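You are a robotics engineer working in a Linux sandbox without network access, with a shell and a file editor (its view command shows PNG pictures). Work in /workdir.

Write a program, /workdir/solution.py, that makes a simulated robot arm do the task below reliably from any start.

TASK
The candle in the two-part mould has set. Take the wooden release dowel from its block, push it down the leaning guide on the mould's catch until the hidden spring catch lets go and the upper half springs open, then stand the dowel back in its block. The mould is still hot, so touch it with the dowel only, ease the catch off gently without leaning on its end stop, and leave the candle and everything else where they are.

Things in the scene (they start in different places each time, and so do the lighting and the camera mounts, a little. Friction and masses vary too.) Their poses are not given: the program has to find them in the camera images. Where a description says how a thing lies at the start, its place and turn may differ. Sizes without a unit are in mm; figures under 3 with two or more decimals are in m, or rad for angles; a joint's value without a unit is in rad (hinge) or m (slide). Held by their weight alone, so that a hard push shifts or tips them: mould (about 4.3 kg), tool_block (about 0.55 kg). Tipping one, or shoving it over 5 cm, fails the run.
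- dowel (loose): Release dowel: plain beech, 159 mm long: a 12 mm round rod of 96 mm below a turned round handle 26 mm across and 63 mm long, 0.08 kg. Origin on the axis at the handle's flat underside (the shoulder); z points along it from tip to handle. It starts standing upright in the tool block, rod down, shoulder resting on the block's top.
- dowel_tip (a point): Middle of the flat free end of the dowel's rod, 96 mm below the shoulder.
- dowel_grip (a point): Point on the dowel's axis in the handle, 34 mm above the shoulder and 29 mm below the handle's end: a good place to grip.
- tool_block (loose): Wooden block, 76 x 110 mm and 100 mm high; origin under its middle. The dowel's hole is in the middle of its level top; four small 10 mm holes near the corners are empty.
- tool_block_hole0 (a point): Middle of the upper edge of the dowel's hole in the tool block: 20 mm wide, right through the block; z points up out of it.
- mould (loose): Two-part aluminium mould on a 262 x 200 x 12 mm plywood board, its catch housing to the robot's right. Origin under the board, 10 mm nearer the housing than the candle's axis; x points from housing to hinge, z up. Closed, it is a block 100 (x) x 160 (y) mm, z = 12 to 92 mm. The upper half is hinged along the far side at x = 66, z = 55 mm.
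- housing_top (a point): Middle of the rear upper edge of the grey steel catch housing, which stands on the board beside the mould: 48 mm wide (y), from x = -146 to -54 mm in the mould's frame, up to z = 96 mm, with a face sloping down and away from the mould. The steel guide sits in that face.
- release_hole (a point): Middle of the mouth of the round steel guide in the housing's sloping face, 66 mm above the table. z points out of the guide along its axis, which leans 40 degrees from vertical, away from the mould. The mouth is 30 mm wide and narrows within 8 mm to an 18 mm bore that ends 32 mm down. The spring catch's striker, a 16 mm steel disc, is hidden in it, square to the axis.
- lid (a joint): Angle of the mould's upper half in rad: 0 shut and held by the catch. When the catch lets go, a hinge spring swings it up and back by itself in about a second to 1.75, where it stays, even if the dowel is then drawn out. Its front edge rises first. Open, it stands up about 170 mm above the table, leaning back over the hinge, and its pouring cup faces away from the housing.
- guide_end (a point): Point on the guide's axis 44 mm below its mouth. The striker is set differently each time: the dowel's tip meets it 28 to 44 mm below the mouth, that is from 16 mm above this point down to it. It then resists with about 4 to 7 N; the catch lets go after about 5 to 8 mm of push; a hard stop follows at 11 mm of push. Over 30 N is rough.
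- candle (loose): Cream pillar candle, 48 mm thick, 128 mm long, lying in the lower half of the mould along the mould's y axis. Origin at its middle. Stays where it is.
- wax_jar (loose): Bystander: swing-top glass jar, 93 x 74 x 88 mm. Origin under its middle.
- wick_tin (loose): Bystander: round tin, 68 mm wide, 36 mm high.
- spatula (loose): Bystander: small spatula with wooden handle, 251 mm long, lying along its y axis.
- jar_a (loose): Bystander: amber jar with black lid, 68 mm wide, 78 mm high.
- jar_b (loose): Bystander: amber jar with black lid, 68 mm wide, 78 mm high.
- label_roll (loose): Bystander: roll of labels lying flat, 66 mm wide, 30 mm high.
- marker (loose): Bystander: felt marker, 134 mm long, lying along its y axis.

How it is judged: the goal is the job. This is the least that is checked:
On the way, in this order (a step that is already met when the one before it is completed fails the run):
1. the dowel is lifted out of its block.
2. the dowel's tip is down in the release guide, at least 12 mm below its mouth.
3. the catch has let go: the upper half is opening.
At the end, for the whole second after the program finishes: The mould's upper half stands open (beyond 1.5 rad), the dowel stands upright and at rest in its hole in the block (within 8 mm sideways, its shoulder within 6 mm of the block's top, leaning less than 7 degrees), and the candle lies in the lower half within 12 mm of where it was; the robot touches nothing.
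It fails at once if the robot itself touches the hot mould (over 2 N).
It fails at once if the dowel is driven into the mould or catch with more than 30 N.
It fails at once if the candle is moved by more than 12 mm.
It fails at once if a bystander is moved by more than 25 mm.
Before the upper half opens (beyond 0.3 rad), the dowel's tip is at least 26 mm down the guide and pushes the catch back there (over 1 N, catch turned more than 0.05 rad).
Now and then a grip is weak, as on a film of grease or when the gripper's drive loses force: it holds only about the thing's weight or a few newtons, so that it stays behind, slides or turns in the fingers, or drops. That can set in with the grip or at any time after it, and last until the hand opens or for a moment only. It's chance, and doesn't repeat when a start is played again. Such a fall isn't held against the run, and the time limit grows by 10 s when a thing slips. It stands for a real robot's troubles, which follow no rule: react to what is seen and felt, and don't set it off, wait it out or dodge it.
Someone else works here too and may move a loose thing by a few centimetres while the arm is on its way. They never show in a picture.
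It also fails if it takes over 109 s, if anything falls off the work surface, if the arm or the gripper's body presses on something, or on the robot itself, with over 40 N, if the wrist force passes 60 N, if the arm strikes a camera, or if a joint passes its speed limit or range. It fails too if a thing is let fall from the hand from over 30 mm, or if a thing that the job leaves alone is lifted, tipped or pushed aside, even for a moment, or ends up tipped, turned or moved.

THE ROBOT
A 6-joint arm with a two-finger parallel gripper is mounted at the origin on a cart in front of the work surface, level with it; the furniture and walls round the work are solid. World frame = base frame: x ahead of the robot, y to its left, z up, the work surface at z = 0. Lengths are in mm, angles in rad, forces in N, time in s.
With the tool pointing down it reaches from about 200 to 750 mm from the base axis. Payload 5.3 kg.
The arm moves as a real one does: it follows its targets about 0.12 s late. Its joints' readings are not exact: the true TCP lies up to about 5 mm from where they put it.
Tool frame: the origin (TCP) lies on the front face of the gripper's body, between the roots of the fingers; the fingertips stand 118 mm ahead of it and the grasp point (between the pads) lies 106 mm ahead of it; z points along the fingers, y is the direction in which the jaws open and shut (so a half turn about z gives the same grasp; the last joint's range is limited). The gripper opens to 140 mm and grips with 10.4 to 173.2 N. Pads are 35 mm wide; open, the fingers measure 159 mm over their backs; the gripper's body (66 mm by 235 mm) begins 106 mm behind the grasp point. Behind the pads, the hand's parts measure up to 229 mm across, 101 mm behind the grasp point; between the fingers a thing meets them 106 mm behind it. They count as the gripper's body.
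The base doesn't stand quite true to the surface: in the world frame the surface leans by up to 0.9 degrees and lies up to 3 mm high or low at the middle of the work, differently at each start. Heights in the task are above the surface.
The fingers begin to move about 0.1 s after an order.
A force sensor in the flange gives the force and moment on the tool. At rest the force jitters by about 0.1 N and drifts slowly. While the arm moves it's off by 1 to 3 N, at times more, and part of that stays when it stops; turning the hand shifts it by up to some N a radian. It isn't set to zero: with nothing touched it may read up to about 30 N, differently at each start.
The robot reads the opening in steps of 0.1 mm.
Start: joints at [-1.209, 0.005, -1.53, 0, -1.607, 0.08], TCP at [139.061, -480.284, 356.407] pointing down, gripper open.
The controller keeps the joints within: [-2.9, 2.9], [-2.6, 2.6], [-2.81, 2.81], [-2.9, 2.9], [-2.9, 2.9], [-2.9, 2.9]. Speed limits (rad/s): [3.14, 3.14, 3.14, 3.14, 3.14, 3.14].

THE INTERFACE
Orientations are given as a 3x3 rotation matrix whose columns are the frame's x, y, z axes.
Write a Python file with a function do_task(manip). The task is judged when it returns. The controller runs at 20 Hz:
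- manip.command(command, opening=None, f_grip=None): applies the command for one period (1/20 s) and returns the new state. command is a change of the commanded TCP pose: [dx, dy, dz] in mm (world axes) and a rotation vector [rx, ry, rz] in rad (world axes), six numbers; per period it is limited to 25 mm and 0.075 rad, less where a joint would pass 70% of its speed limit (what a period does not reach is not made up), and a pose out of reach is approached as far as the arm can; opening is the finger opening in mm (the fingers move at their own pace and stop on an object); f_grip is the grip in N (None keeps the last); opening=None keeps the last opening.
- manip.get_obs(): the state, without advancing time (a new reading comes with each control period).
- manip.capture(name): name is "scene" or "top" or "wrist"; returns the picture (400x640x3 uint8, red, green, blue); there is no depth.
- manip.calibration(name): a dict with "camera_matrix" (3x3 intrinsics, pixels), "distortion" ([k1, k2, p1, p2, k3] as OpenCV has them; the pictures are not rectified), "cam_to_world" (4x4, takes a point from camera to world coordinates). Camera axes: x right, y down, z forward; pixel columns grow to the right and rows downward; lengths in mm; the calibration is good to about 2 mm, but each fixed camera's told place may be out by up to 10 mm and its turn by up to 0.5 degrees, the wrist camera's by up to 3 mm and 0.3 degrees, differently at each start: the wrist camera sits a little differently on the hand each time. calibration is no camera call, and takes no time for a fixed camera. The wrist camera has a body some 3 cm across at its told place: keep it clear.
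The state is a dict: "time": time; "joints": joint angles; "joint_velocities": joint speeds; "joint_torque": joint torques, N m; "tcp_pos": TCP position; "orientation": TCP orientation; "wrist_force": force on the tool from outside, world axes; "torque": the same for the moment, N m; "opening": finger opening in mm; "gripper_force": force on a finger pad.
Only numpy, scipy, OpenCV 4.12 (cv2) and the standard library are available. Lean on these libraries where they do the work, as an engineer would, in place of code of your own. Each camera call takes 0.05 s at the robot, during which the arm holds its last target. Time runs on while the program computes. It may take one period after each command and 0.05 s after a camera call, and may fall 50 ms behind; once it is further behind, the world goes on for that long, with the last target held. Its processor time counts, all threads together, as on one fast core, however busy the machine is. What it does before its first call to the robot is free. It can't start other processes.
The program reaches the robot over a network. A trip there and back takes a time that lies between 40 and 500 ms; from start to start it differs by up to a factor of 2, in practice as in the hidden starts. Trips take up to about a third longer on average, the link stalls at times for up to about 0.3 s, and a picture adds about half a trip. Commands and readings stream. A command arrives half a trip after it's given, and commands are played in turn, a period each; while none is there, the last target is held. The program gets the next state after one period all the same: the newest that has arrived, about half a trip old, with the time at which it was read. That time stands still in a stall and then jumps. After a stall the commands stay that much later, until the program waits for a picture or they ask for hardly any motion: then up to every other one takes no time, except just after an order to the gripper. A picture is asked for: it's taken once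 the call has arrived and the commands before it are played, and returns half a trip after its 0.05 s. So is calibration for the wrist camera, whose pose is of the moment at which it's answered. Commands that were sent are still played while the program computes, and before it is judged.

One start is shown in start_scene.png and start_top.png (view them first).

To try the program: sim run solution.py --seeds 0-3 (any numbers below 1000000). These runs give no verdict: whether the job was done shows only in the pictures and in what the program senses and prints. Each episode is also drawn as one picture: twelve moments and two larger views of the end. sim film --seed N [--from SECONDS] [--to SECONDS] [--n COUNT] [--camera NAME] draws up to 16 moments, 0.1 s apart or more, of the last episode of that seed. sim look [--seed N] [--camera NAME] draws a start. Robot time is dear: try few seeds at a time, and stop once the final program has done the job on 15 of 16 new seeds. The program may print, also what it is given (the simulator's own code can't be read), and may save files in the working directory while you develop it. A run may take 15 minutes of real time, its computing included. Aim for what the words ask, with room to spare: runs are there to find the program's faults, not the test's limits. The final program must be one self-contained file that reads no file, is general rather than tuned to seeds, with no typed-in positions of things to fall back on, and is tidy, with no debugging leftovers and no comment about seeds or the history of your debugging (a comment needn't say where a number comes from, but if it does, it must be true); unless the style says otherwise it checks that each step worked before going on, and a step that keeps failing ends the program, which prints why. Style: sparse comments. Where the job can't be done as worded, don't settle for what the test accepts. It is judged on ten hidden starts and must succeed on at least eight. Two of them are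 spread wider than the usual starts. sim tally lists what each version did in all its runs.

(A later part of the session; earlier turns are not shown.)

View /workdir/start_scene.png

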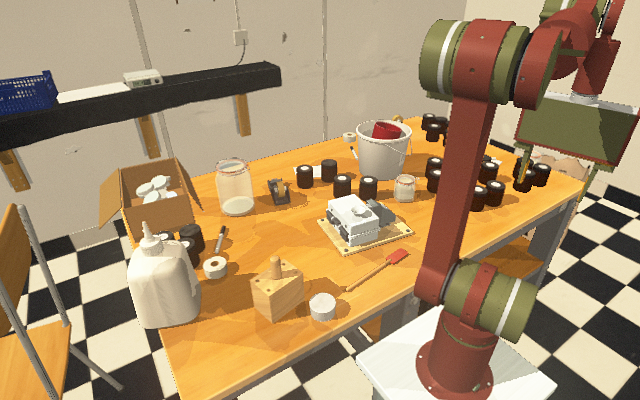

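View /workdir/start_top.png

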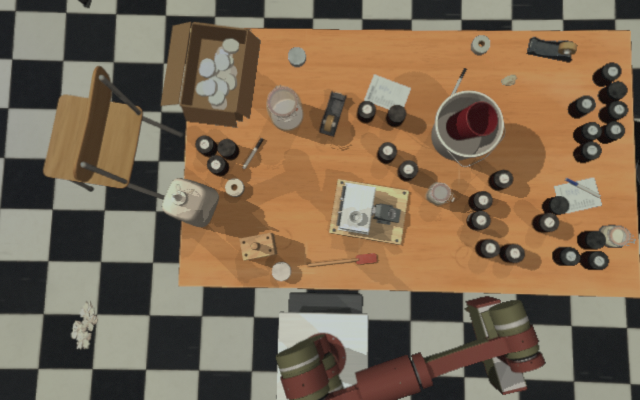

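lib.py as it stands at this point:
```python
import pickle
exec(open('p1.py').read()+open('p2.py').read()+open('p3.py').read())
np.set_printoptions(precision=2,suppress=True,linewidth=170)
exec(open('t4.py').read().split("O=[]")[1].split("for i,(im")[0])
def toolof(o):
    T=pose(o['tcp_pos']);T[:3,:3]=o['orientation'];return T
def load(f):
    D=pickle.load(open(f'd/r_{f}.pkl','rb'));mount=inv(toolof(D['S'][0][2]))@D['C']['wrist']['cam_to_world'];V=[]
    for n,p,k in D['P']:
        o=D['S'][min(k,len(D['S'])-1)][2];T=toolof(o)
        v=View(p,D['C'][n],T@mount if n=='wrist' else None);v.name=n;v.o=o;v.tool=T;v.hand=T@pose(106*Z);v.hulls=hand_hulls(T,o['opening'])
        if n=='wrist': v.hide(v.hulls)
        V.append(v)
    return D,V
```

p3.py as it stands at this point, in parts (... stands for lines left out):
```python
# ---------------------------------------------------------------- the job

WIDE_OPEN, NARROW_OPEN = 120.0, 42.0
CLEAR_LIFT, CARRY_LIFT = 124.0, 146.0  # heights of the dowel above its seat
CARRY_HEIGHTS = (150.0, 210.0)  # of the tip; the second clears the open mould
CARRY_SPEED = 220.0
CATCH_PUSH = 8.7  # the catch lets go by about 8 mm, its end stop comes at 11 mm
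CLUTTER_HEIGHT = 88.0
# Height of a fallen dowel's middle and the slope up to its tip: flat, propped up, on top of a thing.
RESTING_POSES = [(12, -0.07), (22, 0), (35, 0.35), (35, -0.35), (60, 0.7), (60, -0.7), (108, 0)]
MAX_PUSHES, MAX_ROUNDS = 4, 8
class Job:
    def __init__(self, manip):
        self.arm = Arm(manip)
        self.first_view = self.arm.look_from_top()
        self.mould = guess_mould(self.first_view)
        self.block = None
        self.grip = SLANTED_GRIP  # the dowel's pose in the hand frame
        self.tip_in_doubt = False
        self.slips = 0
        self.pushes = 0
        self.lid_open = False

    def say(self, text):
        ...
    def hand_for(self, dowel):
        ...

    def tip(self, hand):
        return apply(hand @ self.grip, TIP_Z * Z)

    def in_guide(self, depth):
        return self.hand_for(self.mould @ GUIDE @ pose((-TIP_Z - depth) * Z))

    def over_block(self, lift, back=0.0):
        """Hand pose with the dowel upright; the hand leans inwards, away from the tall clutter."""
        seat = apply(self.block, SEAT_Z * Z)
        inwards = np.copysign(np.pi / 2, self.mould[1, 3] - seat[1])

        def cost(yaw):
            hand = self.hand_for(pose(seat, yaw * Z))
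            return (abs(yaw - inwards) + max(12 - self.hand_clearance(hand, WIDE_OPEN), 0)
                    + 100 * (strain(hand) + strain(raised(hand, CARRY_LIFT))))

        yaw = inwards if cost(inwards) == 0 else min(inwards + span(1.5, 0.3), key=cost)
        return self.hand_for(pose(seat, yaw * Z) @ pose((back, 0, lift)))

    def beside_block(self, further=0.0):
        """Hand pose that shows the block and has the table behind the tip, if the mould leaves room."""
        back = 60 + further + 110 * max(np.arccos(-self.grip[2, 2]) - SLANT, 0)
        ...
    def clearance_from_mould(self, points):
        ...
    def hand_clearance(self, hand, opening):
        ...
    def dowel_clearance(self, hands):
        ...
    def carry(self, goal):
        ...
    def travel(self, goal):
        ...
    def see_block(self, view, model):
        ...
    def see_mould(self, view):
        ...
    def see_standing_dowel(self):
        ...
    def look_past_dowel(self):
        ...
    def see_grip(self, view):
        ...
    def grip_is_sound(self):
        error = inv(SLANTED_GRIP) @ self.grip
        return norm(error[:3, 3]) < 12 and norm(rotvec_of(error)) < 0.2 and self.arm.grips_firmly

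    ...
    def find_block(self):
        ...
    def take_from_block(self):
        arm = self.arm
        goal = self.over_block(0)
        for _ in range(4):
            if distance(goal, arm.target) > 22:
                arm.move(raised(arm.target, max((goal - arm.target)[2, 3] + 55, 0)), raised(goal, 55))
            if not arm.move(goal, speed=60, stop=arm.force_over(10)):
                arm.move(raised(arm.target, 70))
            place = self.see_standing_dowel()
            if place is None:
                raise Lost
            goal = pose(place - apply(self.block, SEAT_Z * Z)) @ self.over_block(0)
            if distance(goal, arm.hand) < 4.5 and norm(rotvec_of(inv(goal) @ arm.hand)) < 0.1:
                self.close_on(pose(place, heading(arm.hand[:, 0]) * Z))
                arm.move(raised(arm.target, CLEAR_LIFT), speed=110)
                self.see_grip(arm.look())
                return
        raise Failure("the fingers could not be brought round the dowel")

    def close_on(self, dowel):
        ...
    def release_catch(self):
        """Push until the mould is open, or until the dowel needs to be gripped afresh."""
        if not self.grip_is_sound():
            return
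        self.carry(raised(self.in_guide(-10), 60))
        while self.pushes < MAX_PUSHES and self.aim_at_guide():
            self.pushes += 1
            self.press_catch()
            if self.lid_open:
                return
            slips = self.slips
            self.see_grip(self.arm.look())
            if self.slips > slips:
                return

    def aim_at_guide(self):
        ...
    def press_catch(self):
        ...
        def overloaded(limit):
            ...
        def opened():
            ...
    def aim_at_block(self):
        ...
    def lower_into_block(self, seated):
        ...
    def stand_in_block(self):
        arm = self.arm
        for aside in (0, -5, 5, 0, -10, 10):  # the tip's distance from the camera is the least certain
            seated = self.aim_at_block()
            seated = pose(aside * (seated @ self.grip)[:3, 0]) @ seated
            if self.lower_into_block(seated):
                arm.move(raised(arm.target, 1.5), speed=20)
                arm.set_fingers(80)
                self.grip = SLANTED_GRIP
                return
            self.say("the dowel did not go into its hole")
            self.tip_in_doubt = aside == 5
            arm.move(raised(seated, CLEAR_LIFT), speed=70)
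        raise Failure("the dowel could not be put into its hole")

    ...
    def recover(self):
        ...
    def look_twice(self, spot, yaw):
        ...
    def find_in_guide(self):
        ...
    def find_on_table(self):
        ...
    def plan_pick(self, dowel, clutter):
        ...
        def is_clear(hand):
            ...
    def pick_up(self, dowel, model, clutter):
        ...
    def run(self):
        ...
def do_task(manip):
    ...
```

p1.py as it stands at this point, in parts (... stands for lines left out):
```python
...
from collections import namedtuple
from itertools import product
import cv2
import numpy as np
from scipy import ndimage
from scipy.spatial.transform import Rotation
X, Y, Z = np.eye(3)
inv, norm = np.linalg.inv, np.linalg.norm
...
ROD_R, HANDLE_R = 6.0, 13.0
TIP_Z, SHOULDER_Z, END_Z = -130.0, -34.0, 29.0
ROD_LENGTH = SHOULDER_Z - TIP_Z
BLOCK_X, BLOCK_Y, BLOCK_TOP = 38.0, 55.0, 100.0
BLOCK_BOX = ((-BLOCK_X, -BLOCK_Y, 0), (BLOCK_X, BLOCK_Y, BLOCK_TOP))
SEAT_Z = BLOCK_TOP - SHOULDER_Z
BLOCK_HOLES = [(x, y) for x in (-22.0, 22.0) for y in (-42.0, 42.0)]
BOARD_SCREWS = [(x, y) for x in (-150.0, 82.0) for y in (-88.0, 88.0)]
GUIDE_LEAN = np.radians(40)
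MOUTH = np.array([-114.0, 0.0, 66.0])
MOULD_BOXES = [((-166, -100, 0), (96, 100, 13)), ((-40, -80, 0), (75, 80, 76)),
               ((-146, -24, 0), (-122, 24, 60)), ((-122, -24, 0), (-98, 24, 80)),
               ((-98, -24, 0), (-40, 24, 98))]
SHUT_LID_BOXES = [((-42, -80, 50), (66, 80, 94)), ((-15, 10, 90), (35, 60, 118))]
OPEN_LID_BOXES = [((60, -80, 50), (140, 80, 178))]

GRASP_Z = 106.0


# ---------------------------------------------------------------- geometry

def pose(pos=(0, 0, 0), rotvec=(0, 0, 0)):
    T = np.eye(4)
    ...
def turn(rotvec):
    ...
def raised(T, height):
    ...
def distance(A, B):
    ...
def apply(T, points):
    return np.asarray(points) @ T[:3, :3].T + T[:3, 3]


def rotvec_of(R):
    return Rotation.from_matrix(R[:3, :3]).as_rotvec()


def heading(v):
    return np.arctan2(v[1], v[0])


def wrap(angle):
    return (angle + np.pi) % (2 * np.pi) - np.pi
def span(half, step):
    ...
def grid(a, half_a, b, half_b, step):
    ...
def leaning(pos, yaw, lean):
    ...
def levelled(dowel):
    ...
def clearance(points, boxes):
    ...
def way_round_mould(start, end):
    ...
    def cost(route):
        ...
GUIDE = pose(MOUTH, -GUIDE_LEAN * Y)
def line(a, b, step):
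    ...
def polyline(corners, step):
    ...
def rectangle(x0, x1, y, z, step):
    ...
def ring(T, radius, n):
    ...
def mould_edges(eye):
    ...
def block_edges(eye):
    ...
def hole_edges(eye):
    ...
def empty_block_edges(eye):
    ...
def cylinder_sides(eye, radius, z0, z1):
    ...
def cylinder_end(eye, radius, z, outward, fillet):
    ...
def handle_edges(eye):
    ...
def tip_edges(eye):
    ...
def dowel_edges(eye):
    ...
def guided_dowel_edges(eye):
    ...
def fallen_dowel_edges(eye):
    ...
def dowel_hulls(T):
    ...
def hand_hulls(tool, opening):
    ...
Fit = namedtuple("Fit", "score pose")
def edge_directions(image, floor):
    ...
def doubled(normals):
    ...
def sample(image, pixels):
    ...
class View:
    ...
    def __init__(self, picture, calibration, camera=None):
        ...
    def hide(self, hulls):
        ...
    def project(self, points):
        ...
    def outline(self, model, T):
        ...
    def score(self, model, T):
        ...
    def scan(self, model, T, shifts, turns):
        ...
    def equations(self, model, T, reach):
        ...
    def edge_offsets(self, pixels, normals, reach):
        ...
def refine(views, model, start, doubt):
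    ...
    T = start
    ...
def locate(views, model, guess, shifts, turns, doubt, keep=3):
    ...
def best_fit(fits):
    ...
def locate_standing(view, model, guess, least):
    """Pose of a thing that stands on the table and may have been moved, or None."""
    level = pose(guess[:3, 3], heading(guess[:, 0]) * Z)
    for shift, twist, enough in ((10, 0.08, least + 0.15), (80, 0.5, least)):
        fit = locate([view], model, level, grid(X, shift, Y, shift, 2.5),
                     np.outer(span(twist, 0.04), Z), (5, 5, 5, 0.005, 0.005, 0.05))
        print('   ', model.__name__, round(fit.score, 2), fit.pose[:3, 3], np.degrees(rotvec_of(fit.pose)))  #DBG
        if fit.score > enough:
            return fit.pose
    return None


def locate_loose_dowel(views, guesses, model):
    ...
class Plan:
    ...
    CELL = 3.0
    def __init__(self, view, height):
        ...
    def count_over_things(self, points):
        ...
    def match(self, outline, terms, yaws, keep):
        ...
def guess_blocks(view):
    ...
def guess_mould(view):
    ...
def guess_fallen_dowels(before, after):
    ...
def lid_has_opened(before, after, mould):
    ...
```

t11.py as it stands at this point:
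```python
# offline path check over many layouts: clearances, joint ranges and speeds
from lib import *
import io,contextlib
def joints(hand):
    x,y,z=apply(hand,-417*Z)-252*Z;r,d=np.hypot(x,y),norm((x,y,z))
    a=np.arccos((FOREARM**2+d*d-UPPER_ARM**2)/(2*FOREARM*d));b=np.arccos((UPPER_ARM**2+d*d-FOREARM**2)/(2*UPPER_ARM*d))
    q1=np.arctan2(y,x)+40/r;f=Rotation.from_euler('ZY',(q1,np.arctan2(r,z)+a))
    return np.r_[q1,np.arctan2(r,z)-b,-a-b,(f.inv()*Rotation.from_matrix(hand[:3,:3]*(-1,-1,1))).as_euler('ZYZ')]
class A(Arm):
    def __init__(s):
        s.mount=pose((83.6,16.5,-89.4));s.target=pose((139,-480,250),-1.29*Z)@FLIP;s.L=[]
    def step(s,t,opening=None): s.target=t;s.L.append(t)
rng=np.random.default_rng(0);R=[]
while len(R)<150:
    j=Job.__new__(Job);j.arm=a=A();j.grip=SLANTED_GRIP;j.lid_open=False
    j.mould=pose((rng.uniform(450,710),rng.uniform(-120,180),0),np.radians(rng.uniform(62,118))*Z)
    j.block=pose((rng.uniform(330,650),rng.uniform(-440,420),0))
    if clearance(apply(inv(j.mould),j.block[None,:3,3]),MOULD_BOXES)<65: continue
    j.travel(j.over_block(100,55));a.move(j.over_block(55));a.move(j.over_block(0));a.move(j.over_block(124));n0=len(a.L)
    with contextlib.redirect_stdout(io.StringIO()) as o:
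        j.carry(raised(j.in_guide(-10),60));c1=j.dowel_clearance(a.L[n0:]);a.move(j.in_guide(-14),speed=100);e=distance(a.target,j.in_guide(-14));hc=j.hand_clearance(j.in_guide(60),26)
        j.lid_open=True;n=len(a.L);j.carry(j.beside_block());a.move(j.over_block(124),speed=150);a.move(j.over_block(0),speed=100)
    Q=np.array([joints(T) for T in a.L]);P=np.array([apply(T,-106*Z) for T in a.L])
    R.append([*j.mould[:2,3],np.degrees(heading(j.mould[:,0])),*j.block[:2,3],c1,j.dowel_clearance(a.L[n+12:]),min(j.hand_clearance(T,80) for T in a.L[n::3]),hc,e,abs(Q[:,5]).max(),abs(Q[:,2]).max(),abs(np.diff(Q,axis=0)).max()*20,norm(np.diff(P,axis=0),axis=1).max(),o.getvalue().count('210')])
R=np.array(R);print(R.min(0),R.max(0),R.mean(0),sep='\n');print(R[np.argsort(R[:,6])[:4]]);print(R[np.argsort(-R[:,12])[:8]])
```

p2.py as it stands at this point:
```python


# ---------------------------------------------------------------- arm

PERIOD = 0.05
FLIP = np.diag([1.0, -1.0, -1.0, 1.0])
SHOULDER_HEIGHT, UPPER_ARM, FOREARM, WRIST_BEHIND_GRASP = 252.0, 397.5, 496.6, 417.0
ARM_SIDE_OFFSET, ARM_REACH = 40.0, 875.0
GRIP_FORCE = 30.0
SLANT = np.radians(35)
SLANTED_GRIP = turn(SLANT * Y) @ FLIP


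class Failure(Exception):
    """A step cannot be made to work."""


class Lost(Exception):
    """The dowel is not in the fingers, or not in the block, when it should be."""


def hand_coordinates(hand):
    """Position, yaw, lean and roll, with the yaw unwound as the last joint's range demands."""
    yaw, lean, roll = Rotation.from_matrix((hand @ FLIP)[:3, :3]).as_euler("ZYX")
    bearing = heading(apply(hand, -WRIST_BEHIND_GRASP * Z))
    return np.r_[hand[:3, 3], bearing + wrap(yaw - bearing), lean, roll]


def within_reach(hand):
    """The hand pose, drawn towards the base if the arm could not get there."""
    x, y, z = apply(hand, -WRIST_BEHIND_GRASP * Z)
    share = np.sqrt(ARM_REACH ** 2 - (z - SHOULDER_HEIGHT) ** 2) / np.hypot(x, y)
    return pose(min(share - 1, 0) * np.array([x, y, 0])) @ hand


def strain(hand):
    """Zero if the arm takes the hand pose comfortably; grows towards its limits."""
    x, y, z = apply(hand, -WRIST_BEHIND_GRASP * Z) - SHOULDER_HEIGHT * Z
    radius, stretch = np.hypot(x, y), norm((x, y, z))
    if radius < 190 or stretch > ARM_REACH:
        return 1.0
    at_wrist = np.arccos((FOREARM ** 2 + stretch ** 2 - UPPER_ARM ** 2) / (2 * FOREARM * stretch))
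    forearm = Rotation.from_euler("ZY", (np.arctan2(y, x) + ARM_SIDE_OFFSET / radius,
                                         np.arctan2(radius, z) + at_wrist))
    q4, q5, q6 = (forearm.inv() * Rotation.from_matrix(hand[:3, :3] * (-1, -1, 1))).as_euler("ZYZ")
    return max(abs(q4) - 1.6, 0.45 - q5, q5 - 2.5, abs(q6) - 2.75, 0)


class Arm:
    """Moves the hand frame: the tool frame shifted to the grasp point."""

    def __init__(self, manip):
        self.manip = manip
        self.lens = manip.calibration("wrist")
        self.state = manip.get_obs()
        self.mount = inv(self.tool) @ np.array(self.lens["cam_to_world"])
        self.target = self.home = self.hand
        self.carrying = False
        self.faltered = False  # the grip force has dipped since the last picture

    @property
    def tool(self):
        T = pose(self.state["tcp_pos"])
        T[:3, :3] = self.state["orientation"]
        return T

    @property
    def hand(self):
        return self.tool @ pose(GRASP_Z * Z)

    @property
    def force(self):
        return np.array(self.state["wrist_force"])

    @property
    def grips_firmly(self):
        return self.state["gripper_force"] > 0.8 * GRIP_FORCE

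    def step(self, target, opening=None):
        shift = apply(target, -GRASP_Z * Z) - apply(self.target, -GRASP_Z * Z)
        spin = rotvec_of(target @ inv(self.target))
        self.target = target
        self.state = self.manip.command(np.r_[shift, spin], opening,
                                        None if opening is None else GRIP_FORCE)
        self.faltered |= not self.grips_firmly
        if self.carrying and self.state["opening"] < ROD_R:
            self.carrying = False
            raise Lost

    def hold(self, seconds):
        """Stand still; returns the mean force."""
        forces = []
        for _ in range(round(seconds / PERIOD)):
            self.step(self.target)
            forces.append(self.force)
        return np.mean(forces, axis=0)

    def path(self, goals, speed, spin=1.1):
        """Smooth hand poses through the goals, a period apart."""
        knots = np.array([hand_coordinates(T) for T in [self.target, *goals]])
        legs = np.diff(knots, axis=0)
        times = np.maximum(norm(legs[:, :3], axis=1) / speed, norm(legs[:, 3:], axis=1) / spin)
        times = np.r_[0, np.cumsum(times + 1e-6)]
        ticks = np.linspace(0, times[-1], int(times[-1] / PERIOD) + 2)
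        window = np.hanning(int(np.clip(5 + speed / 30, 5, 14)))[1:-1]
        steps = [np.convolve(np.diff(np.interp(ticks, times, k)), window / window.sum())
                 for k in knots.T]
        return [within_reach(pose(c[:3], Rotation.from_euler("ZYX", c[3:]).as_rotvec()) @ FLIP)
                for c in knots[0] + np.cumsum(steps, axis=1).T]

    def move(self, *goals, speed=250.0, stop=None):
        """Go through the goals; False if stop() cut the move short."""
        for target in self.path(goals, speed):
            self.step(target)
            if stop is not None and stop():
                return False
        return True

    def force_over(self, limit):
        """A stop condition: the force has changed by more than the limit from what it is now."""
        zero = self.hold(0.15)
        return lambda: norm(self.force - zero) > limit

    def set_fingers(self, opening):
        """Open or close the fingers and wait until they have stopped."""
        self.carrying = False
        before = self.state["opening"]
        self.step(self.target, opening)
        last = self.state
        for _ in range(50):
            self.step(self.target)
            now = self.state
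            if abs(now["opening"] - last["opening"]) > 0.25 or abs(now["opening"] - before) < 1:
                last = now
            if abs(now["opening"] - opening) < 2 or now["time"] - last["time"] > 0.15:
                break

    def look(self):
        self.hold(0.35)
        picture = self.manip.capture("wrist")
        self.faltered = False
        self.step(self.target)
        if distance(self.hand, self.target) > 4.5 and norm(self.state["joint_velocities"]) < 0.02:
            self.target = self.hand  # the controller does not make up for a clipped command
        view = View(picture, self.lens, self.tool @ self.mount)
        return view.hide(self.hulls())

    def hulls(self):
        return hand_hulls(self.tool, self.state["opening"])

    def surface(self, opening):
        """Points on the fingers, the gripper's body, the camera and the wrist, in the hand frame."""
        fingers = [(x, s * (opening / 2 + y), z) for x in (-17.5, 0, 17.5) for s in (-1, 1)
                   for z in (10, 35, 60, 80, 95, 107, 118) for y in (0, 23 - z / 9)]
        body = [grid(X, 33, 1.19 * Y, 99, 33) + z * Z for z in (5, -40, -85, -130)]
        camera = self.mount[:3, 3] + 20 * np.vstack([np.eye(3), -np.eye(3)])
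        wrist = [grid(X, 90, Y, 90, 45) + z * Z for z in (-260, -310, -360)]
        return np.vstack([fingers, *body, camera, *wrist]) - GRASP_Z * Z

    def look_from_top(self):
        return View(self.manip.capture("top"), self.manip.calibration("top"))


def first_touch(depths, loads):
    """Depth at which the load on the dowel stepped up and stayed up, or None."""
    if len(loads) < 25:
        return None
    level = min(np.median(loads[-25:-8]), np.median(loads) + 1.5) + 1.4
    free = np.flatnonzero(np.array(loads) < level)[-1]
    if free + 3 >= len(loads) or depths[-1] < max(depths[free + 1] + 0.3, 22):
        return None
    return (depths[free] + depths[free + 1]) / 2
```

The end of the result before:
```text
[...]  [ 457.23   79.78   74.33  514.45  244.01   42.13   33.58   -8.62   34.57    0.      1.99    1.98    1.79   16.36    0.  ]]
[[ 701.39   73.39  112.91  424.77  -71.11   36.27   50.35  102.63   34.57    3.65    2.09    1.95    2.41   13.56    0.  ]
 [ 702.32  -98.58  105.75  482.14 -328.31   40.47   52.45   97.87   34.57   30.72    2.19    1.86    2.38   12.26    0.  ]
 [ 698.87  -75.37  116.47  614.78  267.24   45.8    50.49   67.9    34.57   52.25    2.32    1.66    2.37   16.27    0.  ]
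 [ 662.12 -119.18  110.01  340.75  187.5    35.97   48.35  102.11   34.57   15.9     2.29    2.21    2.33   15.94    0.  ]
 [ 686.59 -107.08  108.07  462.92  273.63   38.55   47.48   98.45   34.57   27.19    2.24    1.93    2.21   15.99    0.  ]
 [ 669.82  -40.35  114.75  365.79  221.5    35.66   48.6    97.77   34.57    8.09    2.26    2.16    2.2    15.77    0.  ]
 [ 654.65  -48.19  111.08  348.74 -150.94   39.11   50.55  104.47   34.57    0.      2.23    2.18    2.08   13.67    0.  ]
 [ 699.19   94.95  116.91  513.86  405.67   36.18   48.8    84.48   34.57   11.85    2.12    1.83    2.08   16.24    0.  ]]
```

```bash
cd /workdir; python3 - <<'E'
def rep(a,b):
    global s
    assert a in s,a
    s=s.replace(a,b)
s=open('p3.py').read()
rep('''        return self.hand_for(self.mould @ GUIDE @ pose((-TIP_Z - depth) * Z))
''','''        return self.hand_for(self.mould @ GUIDE @ pose((-TIP_Z - depth) * Z, self.guide_roll * Z))

    def choose_guide_roll(self):
        """Roll the hand about the guide's axis just enough to bring a far mould within reach."""
        for self.guide_roll in (0.0, 0.2, -0.2, 0.4, -0.4, 0.6, -0.6, 0.8, -0.8):
            if strain(raised(self.in_guide(-18), 85)) == 0:
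                return
        raise Failure("the guide is out of reach")
''')
rep("        self.tip_in_doubt = False\n","        self.guide_roll = 0.0\n        self.tip_in_doubt = False\n")
rep('''        self.carry(raised(self.in_guide(-10), 60))''','''        self.choose_guide_roll()
        self.carry(raised(self.in_guide(-10), 60))''')
rep("120.0, 42.0","100.0, 42.0");rep("arm.set_fingers(80)","arm.set_fingers(WIDE_OPEN)")
rep("inwards + span(1.5, 0.3)","inwards + span(3.0, 0.3)")
open('p3.py','w').write(s)
s=open('p1.py').read()
rep("[((60, -80, 50), (140, 80, 178))]","[((60, -80, 50), (124, 80, 164)), ((80, -25, 150), (126, 25, 176)),\n                  ((105, 10, 70), (145, 60, 130))]")
open('p1.py','w').write(s)
E
sed -i 's/j.carry(raised(j.in_guide/j.choose_guide_roll();j.carry(raised(j.in_guide/; s/hand_clearance(T,80)/hand_clearance(T,100)/; s/np.argsort(R\[:,6\])/np.argsort(R[:,7])/; s/o.getvalue().count(.210.)/j.guide_roll/' t11.py; python3 t11.py
cat > mk.sh <<'E'
cat p1.py p2.py p3.py | grep -v '#DBG' > solution.py; python3 -m pyflakes solution.py; cat p1.py p2.py p3.py tail.py > dev.py
E
sh mk.sh; cat >> dev.py <<'E'
def _r(self): self.guide_roll=0.5
Job.choose_guide_roll=_r
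E
sim run dev.py --seeds 26,39
```

```text
seed 26: ran (53.16 s, 0.31 s of it while the program computed)
  peaks (forces smoothed over 0.04 s; joint_speed as a share of its limit): {'wrist_N': 8.31, 'joint_speed': 0.67}
  printed:
        block_edges 0.77 [542.8 299.8  -1.5] [ 0.2 -0.1 26.2]
        block_edges 0.78 [541.8 298.9  -2.3] [ 0.2  0.  26.3]
        handle 0.94 0.19 [ -0.3  -0.8 134. ]
      9.6 s: the dowel is not where it should be
        block_edges 0.81 [541.3 299.4  -2.6] [ 0.2 -0.1 26.3]
        handle 0.95 0.43 [  0.7   1.6 134. ]
        block_edges 0.78 [541.8 298.9  -2.5] [ 0.2  0.  26.3]
        handle 0.96 0.42 [  0.3   0.9 134.1]
        grip 0.88 0.95 30.0
        carry 150.0 4 42
        mould_edges 0.93 [512.6  82.7  -8.5] [ 0.3 -0.  75.1]
        grip 0.89 0.95 30.0
        mould_edges 0.93 [513.3  82.3  -6.3] [ 0.2 -0.1 75.2]
        grip 0.9 0.97 30.0
     31.5 s: the striker is 27.1 mm down the guide
        lid area 10323
     35.4 s: the mould is open; pushed 6.3 N
        carry 150.0 4 46
        empty_block_edges 0.83 [542.4 299.3  -2.5] [ 0.2 -0.1 26.3]
        grip 0.88 0.97 30.0
        empty_block_edges 0.91 [542.3 299.5  -2.2] [ 0.1 -0.1 26.1]
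        grip 0.88 0.97 30.0
        block_edges 0.67 [542.1 299.4  -2.1] [ 0.1 -0.  26.2]
        handle 0.94 0.37 [  1.   1. 134.]
     51.6 s: done: the mould is open and the dowel stands in its block
    d/r_12618.pkl
    gripforce [(8.4, 30), (8.7, 2), (15.5, 30), (15.7, 22), (15.7, 11), (16.4, 30), (49.3, 0)]
seed 39: ran (47.65 s, 0.17 s of it while the program computed)
  peaks (forces smoothed over 0.04 s; joint_speed as a share of its limit): {'wrist_N': 13.07, 'joint_speed': 0.27}
  printed:
        block_edges 0.88 [ 424.  -216.9   -5.5] [ -0.1  -0.3 167.3]
        block_edges 0.83 [ 424.  -216.7   -5.6] [ -0.1  -0.4 167.3]
        handle 0.94 0.32 [  0.1  -0.  134.1]
        grip 0.86 0.98 29.9
        carry 150.0 2 42
        mould_edges 0.92 [673.6  40.4  -4.1] [-0.1 -0.2 82.6]
        grip 0.83 0.84 29.9
        mould_edges 0.92 [671.7  41.6  -4.6] [ 0.  -0.1 82.7]
        grip 0.86 0.97 29.9
     26.5 s: the striker is 35.5 mm down the guide
        lid area 10125
     30.5 s: the mould is open; pushed 5.5 N
        carry 150.0 2 60
        empty_block_edges 0.93 [ 423.8 -217.3   -6.5] [ -0.3  -0.2 167.4]
        grip 0.86 0.97 29.9
        empty_block_edges 0.93 [ 423.7 -217.3   -6.1] [ -0.1  -0.1 167.2]
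        grip 0.86 0.98 29.9
        block_edges 0.85 [ 424.  -217.    -5.7] [ -0.1  -0.2 167.3]
        handle 0.91 0.35 [ -1.1   1.3 134. ]
     45.9 s: done: the mould is open and the dowel stands in its block
    d/r_15938.pkl
    gripforce [(9.7, 30), (43.6, 0)]
seed 26 drawn, picture: /workdir/pics/film_34_26.png
seed 39 drawn, picture: /workdir/pics/film_34_39.png
2 run
Traceback (most recent call last):
  File "/workdir/t11.py", line 21, in <module>
    j.choose_guide_roll();j.carry(raised(j.in_guide(-10),60));c1=j.dowel_clearance(a.L[n0:]);a.move(j.in_guide(-14),speed=100);e=distance(a.target,j.in_guide(-14));hc=j.hand_clearance(j.in_guide(60),26)
    ~~~~~~~~~~~~~~~~~~~^^
  File "<string>", line 699, in choose_guide_roll
lib.Failure: the guide is out of reach
```

```bash
cd /workdir; python3 - <<'E'
def rep(a,b):
    global s
    assert a in s,a
    s=s.replace(a,b)
s=open('p3.py').read()
a=s.index("        for self.guide_roll");b=s.index("    def over_block")
s=s[:a]+'''        def cost(roll):
            hand = self.hand_for(self.mould @ GUIDE @ pose((18 - TIP_Z) * Z, roll * Z))
            return abs(roll) + 100 * strain(hand) + 10 * strain(raised(hand, 85))

        self.guide_roll = min(span(0.8, 0.1), key=cost)

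'''+s[b:]
open('p3.py','w').write(s)
s=open('p2.py').read()
rep("        return 1.0\n","        return 0.2 + max(190 - radius, stretch - ARM_REACH) / 100\n")
rep("spin=1.1","spin=1.0")
rep('''        if distance(self.hand, self.target) > 4.5 and norm(self.state["joint_velocities"]) < 0.02:
''','''        astray = distance(self.hand, self.target) > 4.5 or angle_between(self.hand, self.target) > 0.012
        if astray and norm(self.state["joint_velocities"]) < 0.02:
''')
open('p2.py','w').write(s)
s=open('p1.py').read()
rep("def heading(","def angle_between(A, B):\n    return norm(rotvec_of(inv(A) @ B))\n\n\ndef heading(")
open('p1.py','w').write(s)
s=open('p3.py').read()
rep("norm(rotvec_of(inv(goal) @ arm.hand))","angle_between(goal, arm.hand)")
rep('''        error = inv(SLANTED_GRIP) @ self.grip
        return norm(error[:3, 3]) < 12 and norm(rotvec_of(error)) < 0.2 and self.arm.grips_firmly''','''        return (self.arm.grips_firmly and distance(self.grip, SLANTED_GRIP) < 12
                and angle_between(self.grip, SLANTED_GRIP) < 0.2)''')
open('p3.py','w').write(s)
E
python3 t11.py; sh mk.sh; wc -l solution.py; awk 'length>104' solution.py; sed -n '/^# -* arm/,$p' solution.py | head -430
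```

```text
[ 450.05 -119.93   62.53  331.57 -439.74   38.29   20.99    7.59   34.27    0.      1.29    1.53    0.6    12.26    0.  ]
[709.87 178.48 117.56 643.5  415.96  42.13  71.92 111.86  34.57   0.     2.82   2.23   1.98  16.62   0.5 ]
[597.37  24.98  92.51 459.68  11.    42.1   53.2   83.72  34.53   0.     1.97   1.92   1.16  14.43   0.04]
[[667.61 107.28 100.71 622.15 267.61  42.13  20.99   7.59  34.57   0.     1.88   1.66   1.27  16.37   0.  ]
 [482.8  135.59 107.71 373.38 305.21  42.13  35.33  14.65  34.57   0.     1.99   2.13   1.36  16.18   0.  ]
 [477.83  50.    67.38 375.31 248.84  42.13  49.53  16.33  34.57   0.     1.65   2.14   1.56  16.09   0.  ]
 [489.9  -52.3   87.4  602.59 119.17  42.13  31.99  16.36  34.57   0.     2.01   1.72   1.41  16.52   0.  ]]
[[ 698.87  -75.37  116.47  614.78  267.24   38.29   49.21   76.77   34.36    0.      2.82    1.66    1.98   16.27    0.5 ]
 [ 654.65  -48.19  111.08  348.74 -150.94   42.13   50.49  108.18   34.27    0.      2.43    2.18    1.68   13.63    0.2 ]
 [ 457.23   79.78   74.33  514.45  244.01   42.13   35.32   16.98   34.57    0.      1.59    1.86    1.63   16.36    0.  ]
 [ 477.83   50.     67.38  375.31  248.84   42.13   49.53   16.33   34.57    0.      1.65    2.14    1.56   16.09    0.  ]
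 [ 657.79  -23.31  106.61  402.11 -128.42   42.13   50.51   78.61   34.34    0.      2.24    2.05    1.55   13.77    0.1 ]
 [ 460.6   -63.55   67.08  436.67  148.56   42.13   49.35   25.43   34.57    0.      1.76    1.98    1.53   16.14    0.  ]
 [ 662.12 -119.18  110.01  340.75  187.5    42.13   49.29  111.86   34.28    0.      2.71    2.21    1.52   15.94    0.4 ]
 [ 701.39   73.39  112.91  424.77  -71.11   42.13   50.43  109.79   34.27    0.      2.4     1.95    1.51   13.57    0.3 ]]
1128 solution.py
# ---------------------------------------------------------------- arm

PERIOD = 0.05
FLIP = np.diag([1.0, -1.0, -1.0, 1.0])
SHOULDER_HEIGHT, UPPER_ARM, FOREARM, WRIST_BEHIND_GRASP = 252.0, 397.5, 496.6, 417.0
ARM_SIDE_OFFSET, ARM_REACH = 40.0, 875.0
GRIP_FORCE = 30.0
SLANT = np.radians(35)
SLANTED_GRIP = turn(SLANT * Y) @ FLIP


class Failure(Exception):
    """A step cannot be made to work."""


class Lost(Exception):
    """The dowel is not in the fingers, or not in the block, when it should be."""


def hand_coordinates(hand):
    """Position, yaw, lean and roll, with the yaw unwound as the last joint's range demands."""
    yaw, lean, roll = Rotation.from_matrix((hand @ FLIP)[:3, :3]).as_euler("ZYX")
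    bearing = heading(apply(hand, -WRIST_BEHIND_GRASP * Z))
    return np.r_[hand[:3, 3], bearing + wrap(yaw - bearing), lean, roll]


def within_reach(hand):
    """The hand pose, drawn towards the base if the arm could not get there."""
    x, y, z = apply(hand, -WRIST_BEHIND_GRASP * Z)
    share = np.sqrt(ARM_REACH ** 2 - (z - SHOULDER_HEIGHT) ** 2) / np.hypot(x, y)
    return pose(min(share - 1, 0) * np.array([x, y, 0])) @ hand


def strain(hand):
    """Zero if the arm takes the hand pose comfortably; grows towards its limits."""
    x, y, z = apply(hand, -WRIST_BEHIND_GRASP * Z) - SHOULDER_HEIGHT * Z
    radius, stretch = np.hypot(x, y), norm((x, y, z))
    if radius < 190 or stretch > ARM_REACH:
        return 0.2 + max(190 - radius, stretch - ARM_REACH) / 100
    at_wrist = np.arccos((FOREARM ** 2 + stretch ** 2 - UPPER_ARM ** 2) / (2 * FOREARM * stretch))
    forearm = Rotation.from_euler("ZY", (np.arctan2(y, x) + ARM_SIDE_OFFSET / radius,
                                         np.arctan2(radius, z) + at_wrist))
    q4, q5, q6 = (forearm.inv() * Rotation.from_matrix(hand[:3, :3] * (-1, -1, 1))).as_euler("ZYZ")
    return max(abs(q4) - 1.6, 0.45 - q5, q5 - 2.5, abs(q6) - 2.75, 0)


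class Arm:
    """Moves the hand frame: the tool frame shifted to the grasp point."""

    def __init__(self, manip):
        self.manip = manip
        self.lens = manip.calibration("wrist")
        self.state = manip.get_obs()
        self.mount = inv(self.tool) @ np.array(self.lens["cam_to_world"])
        self.target = self.home = self.hand
        self.carrying = False
        self.faltered = False  # the grip force has dipped since the last picture

    @property
    def tool(self):
        T = pose(self.state["tcp_pos"])
        T[:3, :3] = self.state["orientation"]
        return T

    @property
    def hand(self):
        return self.tool @ pose(GRASP_Z * Z)

    @property
    def force(self):
        return np.array(self.state["wrist_force"])

    @property
    def grips_firmly(self):
        return self.state["gripper_force"] > 0.8 * GRIP_FORCE

    def step(self, target, opening=None):
        shift = apply(target, -GRASP_Z * Z) - apply(self.target, -GRASP_Z * Z)
        spin = rotvec_of(target @ inv(self.target))
        self.target = target
        self.state = self.manip.command(np.r_[shift, spin], opening,
                                        None if opening is None else GRIP_FORCE)
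        self.faltered |= not self.grips_firmly
        if self.carrying and self.state["opening"] < ROD_R:
            self.carrying = False
            raise Lost

    def hold(self, seconds):
        """Stand still; returns the mean force."""
        forces = []
        for _ in range(round(seconds / PERIOD)):
            self.step(self.target)
            forces.append(self.force)
        return np.mean(forces, axis=0)

    def path(self, goals, speed, spin=1.0):
        """Smooth hand poses through the goals, a period apart."""
        knots = np.array([hand_coordinates(T) for T in [self.target, *goals]])
        legs = np.diff(knots, axis=0)
        times = np.maximum(norm(legs[:, :3], axis=1) / speed, norm(legs[:, 3:], axis=1) / spin)
        times = np.r_[0, np.cumsum(times + 1e-6)]
        ticks = np.linspace(0, times[-1], int(times[-1] / PERIOD) + 2)
        window = np.hanning(int(np.clip(5 + speed / 30, 5, 14)))[1:-1]
        steps = [np.convolve(np.diff(np.interp(ticks, times, k)), window / window.sum())
                 for k in knots.T]
        return [within_reach(pose(c[:3], Rotation.from_euler("ZYX", c[3:]).as_rotvec()) @ FLIP)
                for c in knots[0] + np.cumsum(steps, axis=1).T]

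    def move(self, *goals, speed=250.0, stop=None):
        """Go through the goals; False if stop() cut the move short."""
        for target in self.path(goals, speed):
            self.step(target)
            if stop is not None and stop():
                return False
        return True

    def force_over(self, limit):
        """A stop condition: the force has changed by more than the limit from what it is now."""
        zero = self.hold(0.15)
        return lambda: norm(self.force - zero) > limit

    def set_fingers(self, opening):
        """Open or close the fingers and wait until they have stopped."""
        self.carrying = False
        before = self.state["opening"]
        self.step(self.target, opening)
        last = self.state
        for _ in range(50):
            self.step(self.target)
            now = self.state
            if abs(now["opening"] - last["opening"]) > 0.25 or abs(now["opening"] - before) < 1:
                last = now
            if abs(now["opening"] - opening) < 2 or now["time"] - last["time"] > 0.15:
                break

    def look(self):
        self.hold(0.35)
        picture = self.manip.capture("wrist")
        self.faltered = False
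        self.step(self.target)
        astray = distance(self.hand, self.target) > 4.5 or angle_between(self.hand, self.target) > 0.012
        if astray and norm(self.state["joint_velocities"]) < 0.02:
            self.target = self.hand  # the controller does not make up for a clipped command
        view = View(picture, self.lens, self.tool @ self.mount)
        return view.hide(self.hulls())

    def hulls(self):
        return hand_hulls(self.tool, self.state["opening"])

    def surface(self, opening):
        """Points on the fingers, the gripper's body, the camera and the wrist, in the hand frame."""
        fingers = [(x, s * (opening / 2 + y), z) for x in (-17.5, 0, 17.5) for s in (-1, 1)
                   for z in (10, 35, 60, 80, 95, 107, 118) for y in (0, 23 - z / 9)]
        body = [grid(X, 33, 1.19 * Y, 99, 33) + z * Z for z in (5, -40, -85, -130)]
        camera = self.mount[:3, 3] + 20 * np.vstack([np.eye(3), -np.eye(3)])
        wrist = [grid(X, 90, Y, 90, 45) + z * Z for z in (-260, -310, -360)]
        return np.vstack([fingers, *body, camera, *wrist]) - GRASP_Z * Z

    def look_from_top(self):
        return View(self.manip.capture("top"), self.manip.calibration("top"))


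def first_touch(depths, loads):
    """Depth at which the load on the dowel stepped up and stayed up, or None."""
    if len(loads) < 25:
        return None
    level = min(np.median(loads[-25:-8]), np.median(loads) + 1.5) + 1.4
    free = np.flatnonzero(np.array(loads) < level)[-1]
    if free + 3 >= len(loads) or depths[-1] < max(depths[free + 1] + 0.3, 22):
        return None
    return (depths[free] + depths[free + 1]) / 2


# ---------------------------------------------------------------- the job

WIDE_OPEN, NARROW_OPEN = 100.0, 42.0
CLEAR_LIFT, CARRY_LIFT = 124.0, 146.0  # heights of the dowel above its seat
CARRY_HEIGHTS = (150.0, 210.0)  # of the tip; the second clears the open mould
CARRY_SPEED = 220.0
CATCH_PUSH = 8.7  # the catch lets go by about 8 mm, its end stop comes at 11 mm
CLUTTER_HEIGHT = 88.0
# Height of a fallen dowel's middle and the slope up to its tip: flat, propped up, on top of a thing.
RESTING_POSES = [(12, -0.07), (22, 0), (35, 0.35), (35, -0.35), (60, 0.7), (60, -0.7), (108, 0)]
MAX_PUSHES, MAX_ROUNDS = 4, 8


class Job:
    def __init__(self, manip):
        self.arm = Arm(manip)
        self.first_view = self.arm.look_from_top()
        self.mould = guess_mould(self.first_view)
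        self.block = None
        self.grip = SLANTED_GRIP  # the dowel's pose in the hand frame
        self.guide_roll = 0.0
        self.tip_in_doubt = False
        self.slips = 0
        self.pushes = 0
        self.lid_open = False

    def say(self, text):
        print(f"{self.arm.state['time']:5.1f} s: {text}")

    # Places and moves

    def hand_for(self, dowel):
        return dowel @ inv(self.grip)

    def tip(self, hand):
        return apply(hand @ self.grip, TIP_Z * Z)

    def in_guide(self, depth):
        return self.hand_for(self.mould @ GUIDE @ pose((-TIP_Z - depth) * Z, self.guide_roll * Z))

    def choose_guide_roll(self):
        """Roll the hand about the guide's axis just enough to bring a far mould within reach."""
        def cost(roll):
            hand = self.hand_for(self.mould @ GUIDE @ pose((18 - TIP_Z) * Z, roll * Z))
            return abs(roll) + 100 * strain(hand) + 10 * strain(raised(hand, 85))

        self.guide_roll = min(span(0.8, 0.1), key=cost)

    def over_block(self, lift, back=0.0):
        """Hand pose with the dowel upright; the hand leans inwards, away from the tall clutter."""
        seat = apply(self.block, SEAT_Z * Z)
        inwards = np.copysign(np.pi / 2, self.mould[1, 3] - seat[1])

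        def cost(yaw):
            hand = self.hand_for(pose(seat, yaw * Z))
            return (abs(yaw - inwards) + max(12 - self.hand_clearance(hand, WIDE_OPEN), 0)
                    + 100 * (strain(hand) + strain(raised(hand, CARRY_LIFT))))

        yaw = inwards if cost(inwards) == 0 else min(inwards + span(3.0, 0.3), key=cost)
        return self.hand_for(pose(seat, yaw * Z) @ pose((back, 0, lift)))

    def beside_block(self, further=0.0):
        """Hand pose that shows the block and has the table behind the tip, if the mould leaves room."""
        back = 60 + further + 110 * max(np.arccos(-self.grip[2, 2]) - SLANT, 0)
        above = self.over_block(CARRY_LIFT)
        for side, share in product((75, -75), (1, 0.5, 0)):
            hand = self.over_block(CARRY_LIFT, share * back) @ pose(-side * np.sign(above[0, 1]) * Y)
            if self.dowel_clearance(np.linspace(hand, above, 6)[:-1]) > 30:
                return hand
        return above

    def clearance_from_mould(self, points):
        lid = OPEN_LID_BOXES if self.lid_open else SHUT_LID_BOXES
        return clearance(apply(inv(self.mould), points), MOULD_BOXES + lid)

    def hand_clearance(self, hand, opening):
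        return self.clearance_from_mould(apply(hand, self.arm.surface(opening)))

    def dowel_clearance(self, hands):
        rod = np.linspace(TIP_Z * Z, SHOULDER_Z * Z, 5)
        return self.clearance_from_mould(np.vstack([apply(T @ self.grip, rod) for T in hands]))

    def carry(self, goal):
        """Take the dowel to a hand pose, passing in front of the mould rather than over it."""
        ends = self.arm.target, goal
        first, last = (apply(inv(self.mould), self.tip(hand)) for hand in ends)
        route = way_round_mould(first[:2], last[:2])
        done = np.cumsum(norm(np.diff(route, axis=0), axis=1))
        yaws = np.interp(done, (0, done[-1]), [hand_coordinates(hand)[3] for hand in ends])
        for height in CARRY_HEIGHTS:
            corners = [self.hand_for(pose(apply(self.mould, (x, y, height - TIP_Z)), yaw * Z))
                       for (x, y), yaw in zip(route[1:-1], yaws)]
            goals = [raised(ends[0], max(height - first[2], 0)), *corners,
                     raised(goal, max(height - last[2], 0)), goal]
            aloft = [T for T in self.arm.path(goals, CARRY_SPEED) if self.tip(T)[2] > height - 35]
            if self.dowel_clearance([goal, *aloft]) > 25:
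                break
        self.arm.move(*goals, speed=CARRY_SPEED)

    def travel(self, goal):
        """Take the empty hand to a pose, high over everything."""
        above = [raised(T, max(230 - T[2, 3], 0)) for T in (self.arm.target, goal)]
        self.arm.move(*above, goal, speed=350)

    # Looking

    def see_block(self, view, model):
        block = locate_standing(view, model, self.block, 0.34)
        if block is not None:
            self.block = block
        return block is not None

    def see_mould(self, view):
        mould = locate_standing(view, mould_edges, self.mould, 0.45)
        if mould is not None:
            self.mould = mould
        return mould is not None

    def see_standing_dowel(self):
        """Take a picture; where the dowel's grip point is if it stands in the block, else None."""
        view = self.arm.look()
        self.see_block(view, block_edges)
        fit = locate([view], handle_edges, self.block @ pose(SEAT_Z * Z), grid(X, 4, Y, 4, 1),
                     np.zeros((1, 3)), (1, 1, 0.2, 0.005, 0.005, 0.001), keep=1)
        return fit.pose[:3, 3] if fit.score > max(0.3, view.score(hole_edges, self.block)) else None

    def look_past_dowel(self):
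        view = self.arm.look()
        return view.hide(self.arm.hulls() + dowel_hulls(self.arm.hand @ self.grip))

    def see_grip(self, view):
        """Update the dowel's pose in the hand."""
        arm = self.arm
        rims = [ring(self.block @ pose((x, y, BLOCK_TOP)), r, 12)[:, :3]
                for x, y, r in [(0, 0, 10), *((x, y, 5) for x, y in BLOCK_HOLES)]]
        view.hide(arm.hulls()[:1] + rims)  # a hole's rim looks like the tip
        dowel = refine([view], dowel_edges, arm.hand @ self.grip, (0.5, 3, 0.5, 0.006, 0.008, 0.001))
        score, tip_score = view.score(dowel_edges, dowel), view.score(tip_edges, dowel)
        if score < 0.75 or tip_score < 0.5:
            centred = arm.hand @ pose(self.grip[1, 3] * Y) @ SLANTED_GRIP
            other = locate([view], dowel_edges, centred, grid(X, 26, Z, 46, 2),
                           np.outer(span(0.9, 0.03), Y), (4, 3, 4, 0.006, 0.04, 0.001), keep=5)
            ends = [view.project(apply(T, np.outer((SHOULDER_Z, END_Z), Z)))
                    for T in (dowel, other.pose)]
            handle_moved = norm(ends[1] - ends[0], axis=1).max() > 3.5
            tip_moved = view.score(tip_edges, other.pose) > max(0.6, tip_score + 0.4)
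            if other.score > max(score + 0.07, 0.45) and (handle_moved or tip_moved):
                self.say("the dowel has shifted in the fingers")
                dowel, self.tip_in_doubt = other.pose, True
                self.slips += 1
        self.tip_in_doubt &= view.score(tip_edges, dowel) < 0.6
        self.grip = inv(arm.hand) @ dowel

    def grip_is_sound(self):
        return (self.arm.grips_firmly and distance(self.grip, SLANTED_GRIP) < 12
                and angle_between(self.grip, SLANTED_GRIP) < 0.2)

    # Taking the dowel

    def find_block(self):
        self.arm.step(self.arm.target, WIDE_OPEN)
        for guess in guess_blocks(self.first_view):
            self.block = guess
            self.travel(self.over_block(100, back=55))
            if self.see_block(self.arm.look(), block_edges):
                return
        raise Failure("the tool block was not found")

    def take_from_block(self):
        arm = self.arm
        goal = self.over_block(0)
        for _ in range(4):
            if distance(goal, arm.target) > 22:
                arm.move(raised(arm.target, max((goal - arm.target)[2, 3] + 55, 0)), raised(goal, 55))
            if not arm.move(goal, speed=60, stop=arm.force_over(10)):
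                arm.move(raised(arm.target, 70))
            place = self.see_standing_dowel()
            if place is None:
                raise Lost
            goal = pose(place - apply(self.block, SEAT_Z * Z)) @ self.over_block(0)
            if distance(goal, arm.hand) < 4.5 and angle_between(goal, arm.hand) < 0.1:
                self.close_on(pose(place, heading(arm.hand[:, 0]) * Z))
                arm.move(raised(arm.target, CLEAR_LIFT), speed=110)
                self.see_grip(arm.look())
                return
        raise Failure("the fingers could not be brought round the dowel")

    def close_on(self, dowel):
        arm = self.arm
        self.grip = inv(arm.hand) @ dowel
        self.grip[1, 3] = 0
        arm.set_fingers(0)
        if abs(arm.state["opening"] - 2 * HANDLE_R) > 4:
            arm.set_fingers(NARROW_OPEN)
            raise Lost
        arm.carrying = True

    # Releasing the catch

    def release_catch(self):
        """Push until the mould is open, or until the dowel needs to be gripped afresh."""
        if not self.grip_is_sound():
            return
        self.choose_guide_roll()
        self.carry(raised(self.in_guide(-10), 60))
        while self.pushes < MAX_PUSHES and self.aim_at_guide():
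            self.pushes += 1
            self.press_catch()
            if self.lid_open:
                return
            slips = self.slips
            self.see_grip(self.arm.look())
            if self.slips > slips:
                return

    def aim_at_guide(self):
        """Bring the tip in front of the guide; False if the grip is no longer fit for the push."""
        arm = self.arm
        for _ in range(5):
            view = self.look_past_dowel()
            found = self.see_mould(view)
            self.see_grip(view)
            goal = self.in_guide(-14)
            if not self.grip_is_sound():
                return False
            if not found:
                arm.move(pose(70 * Z + 40 * self.mould[:3, 0]) @ goal, speed=100)
            elif distance(goal, arm.hand) > 5:
                arm.move(raised(goal, 0.7 * max((arm.target - goal)[2, 3], 0)), goal, speed=100)
            else:
                return True
        raise Failure("the guide could not be located")

    def press_catch(self):
        arm = self.arm
        guide = self.mould @ GUIDE
        arm.move(self.in_guide(-7), speed=30)
        shut = arm.look_from_top()
        arm.hold(0.15)
        zero = arm.hold(0.2)
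        depths, loads = [], []

        def overloaded(limit):
            depths.append(-apply(inv(guide), self.tip(arm.hand))[2])
            loads.append((arm.force - zero) @ guide[:3, 2])
            return norm(arm.force - zero) > limit

        def opened():
            self.lid_open = self.lid_open or lid_has_opened(shut, arm.look_from_top(), self.mould)
            return self.lid_open

        try:
            if arm.move(self.in_guide(22), speed=8, stop=lambda: overloaded(5.5)):
                arm.move(self.in_guide(54), speed=5,
                         stop=lambda: overloaded(11) or first_touch(depths, loads) is not None)
            touch = first_touch(depths, loads)
            if touch is not None:
```

```bash
cd /workdir; python3 - <<'E'
def rep(a,b):
    global s
    assert a in s,a
    s=s.replace(a,b)
s=open('p3.py').read()
rep('''        dowel = refine([view], dowel_edges, arm.hand @ self.grip, (0.5, 3, 0.5, 0.006, 0.008, 0.001))
        score, tip_score = view.score(dowel_edges, dowel), view.score(tip_edges, dowel)
''','''        score, dowel = locate([view], dowel_edges, arm.hand @ self.grip, np.outer(span(4.5, 0.5), Y),
                              np.zeros((1, 3)), (0.5, 3, 0.5, 0.006, 0.008, 0.001), keep=1)
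        tip_score = view.score(tip_edges, dowel)
''')
rep("arm.hand @ pose(self.grip[1, 3] * Y)","arm.hand @ pose((inv(arm.hand) @ dowel)[1, 3] * Y)")
rep("= 4, 8","= 3, 8")
open('p3.py','w').write(s)
s=open('p1.py').read()
rep("least + 0.15","0.7")
open('p1.py','w').write(s)
E
cat > t12.py <<'E'
from lib import *
import io,contextlib
rng=np.random.default_rng(1);E={}
for f in (37260,25934,58149,32378,38999,37504,82969,89359,97464,15938):
  with contextlib.redirect_stdout(io.StringIO()):
    D,V=load(f);W=[v for v in V if v.name=='wrist']
    B=locate_standing(W[0],block_edges,guess_blocks(V[0])[0],.34);M=locate_standing(W[3],mould_edges,guess_mould(V[0]),.45)
    for k,mod,T,l in((0,block_edges,B,.34),(1,block_edges,B,.34),(2,empty_block_edges,B,.34),(3,mould_edges,M,.45),(4,mould_edges,M,.45)):
        for a in (0,1.57,rng.uniform(0,7),rng.uniform(0,7)):
            g=T@pose(rng.uniform(12,60)*np.array([np.cos(a),np.sin(a),0]),(a not in(0,1.57))*rng.uniform(-.3,.3)*Z)
            r=locate_standing(W[k],mod,g,l);E.setdefault(k,[]).append(999 if r is None else distance(r,T))
for k in E: print(k,np.sort(E[k])[[20,-3,-2,-1]])
E
python3 t12.py; sh mk.sh; sim run solution.py --seeds 100-105
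```

```text
0 [0.32 1.56 1.82 2.07]
1 [1.27 2.1  2.1  2.11]
2 [1.03 1.36 1.39 1.46]
3 [0.77 1.41 1.61 1.71]
4 [0.95 2.13 2.2  2.48]
seed 100: ran (48.58 s, 0.4 s of it while the program computed)
  peaks (forces smoothed over 0.04 s; joint_speed as a share of its limit): {'wrist_N': 9.07, 'joint_speed': 0.41}
  printed:
     26.6 s: the striker is 37.1 mm down the guide
     30.8 s: the mould is open; pushed 6.2 N
     46.9 s: done: the mould is open and the dowel stands in its block
seed 101: ran (46.73 s, 0.41 s of it while the program computed)
  peaks (forces smoothed over 0.04 s; joint_speed as a share of its limit): {'wrist_N': 8.98, 'joint_speed': 0.32}
  printed:
     14.3 s: the dowel has shifted in the fingers
     26.4 s: the striker is 43.0 mm down the guide
     30.6 s: the mould is open; pushed 6.8 N
     45.1 s: done: the mould is open and the dowel stands in its block
seed 102: ran (46.51 s, 0.82 s of it while the program computed)
  peaks (forces smoothed over 0.04 s; joint_speed as a share of its limit): {'wrist_N': 12.9, 'joint_speed': 0.25}
  printed:
     25.9 s: the striker is 34.0 mm down the guide
     29.9 s: the mould is open; pushed 6.8 N
     44.8 s: done: the mould is open and the dowel stands in its block
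seed 103: ran (60.48 s, 0.37 s of it while the program computed)
  peaks (forces smoothed over 0.04 s; joint_speed as a share of its limit): {'wrist_N': 10.28, 'joint_speed': 0.46}
  printed:
     40.0 s: the striker is 41.9 mm down the guide
     44.2 s: the mould is open; pushed 6.0 N
     58.9 s: done: the mould is open and the dowel stands in its block
seed 104: ran (45.84 s, 0.3 s of it while the program computed)
  peaks (forces smoothed over 0.04 s; joint_speed as a share of its limit): {'wrist_N': 10.39, 'joint_speed': 0.29}
  printed:
     25.6 s: the striker is 37.4 mm down the guide
     29.8 s: the mould is open; pushed 6.4 N
     44.2 s: done: the mould is open and the dowel stands in its block
seed 105: ran (48.53 s, 0.68 s of it while the program computed)
  peaks (forces smoothed over 0.04 s; joint_speed as a share of its limit): {'wrist_N': 11.44, 'joint_speed': 0.41}
  printed:
     25.8 s: the striker is 31.9 mm down the guide
     29.8 s: the mould is open; pushed 6.0 N
     46.9 s: done: the mould is open and the dowel stands in its block
seed 100 drawn, picture: /workdir/pics/film_40_100.png
seed 101 drawn, picture: /workdir/pics/film_40_101.png
seed 102 drawn, picture: /workdir/pics/film_40_102.png
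seed 103 drawn, picture: /workdir/pics/film_40_103.png
seed 104 drawn, picture: /workdir/pics/film_40_104.png
seed 105 drawn, picture: /workdir/pics/film_40_105.png
6 run
```

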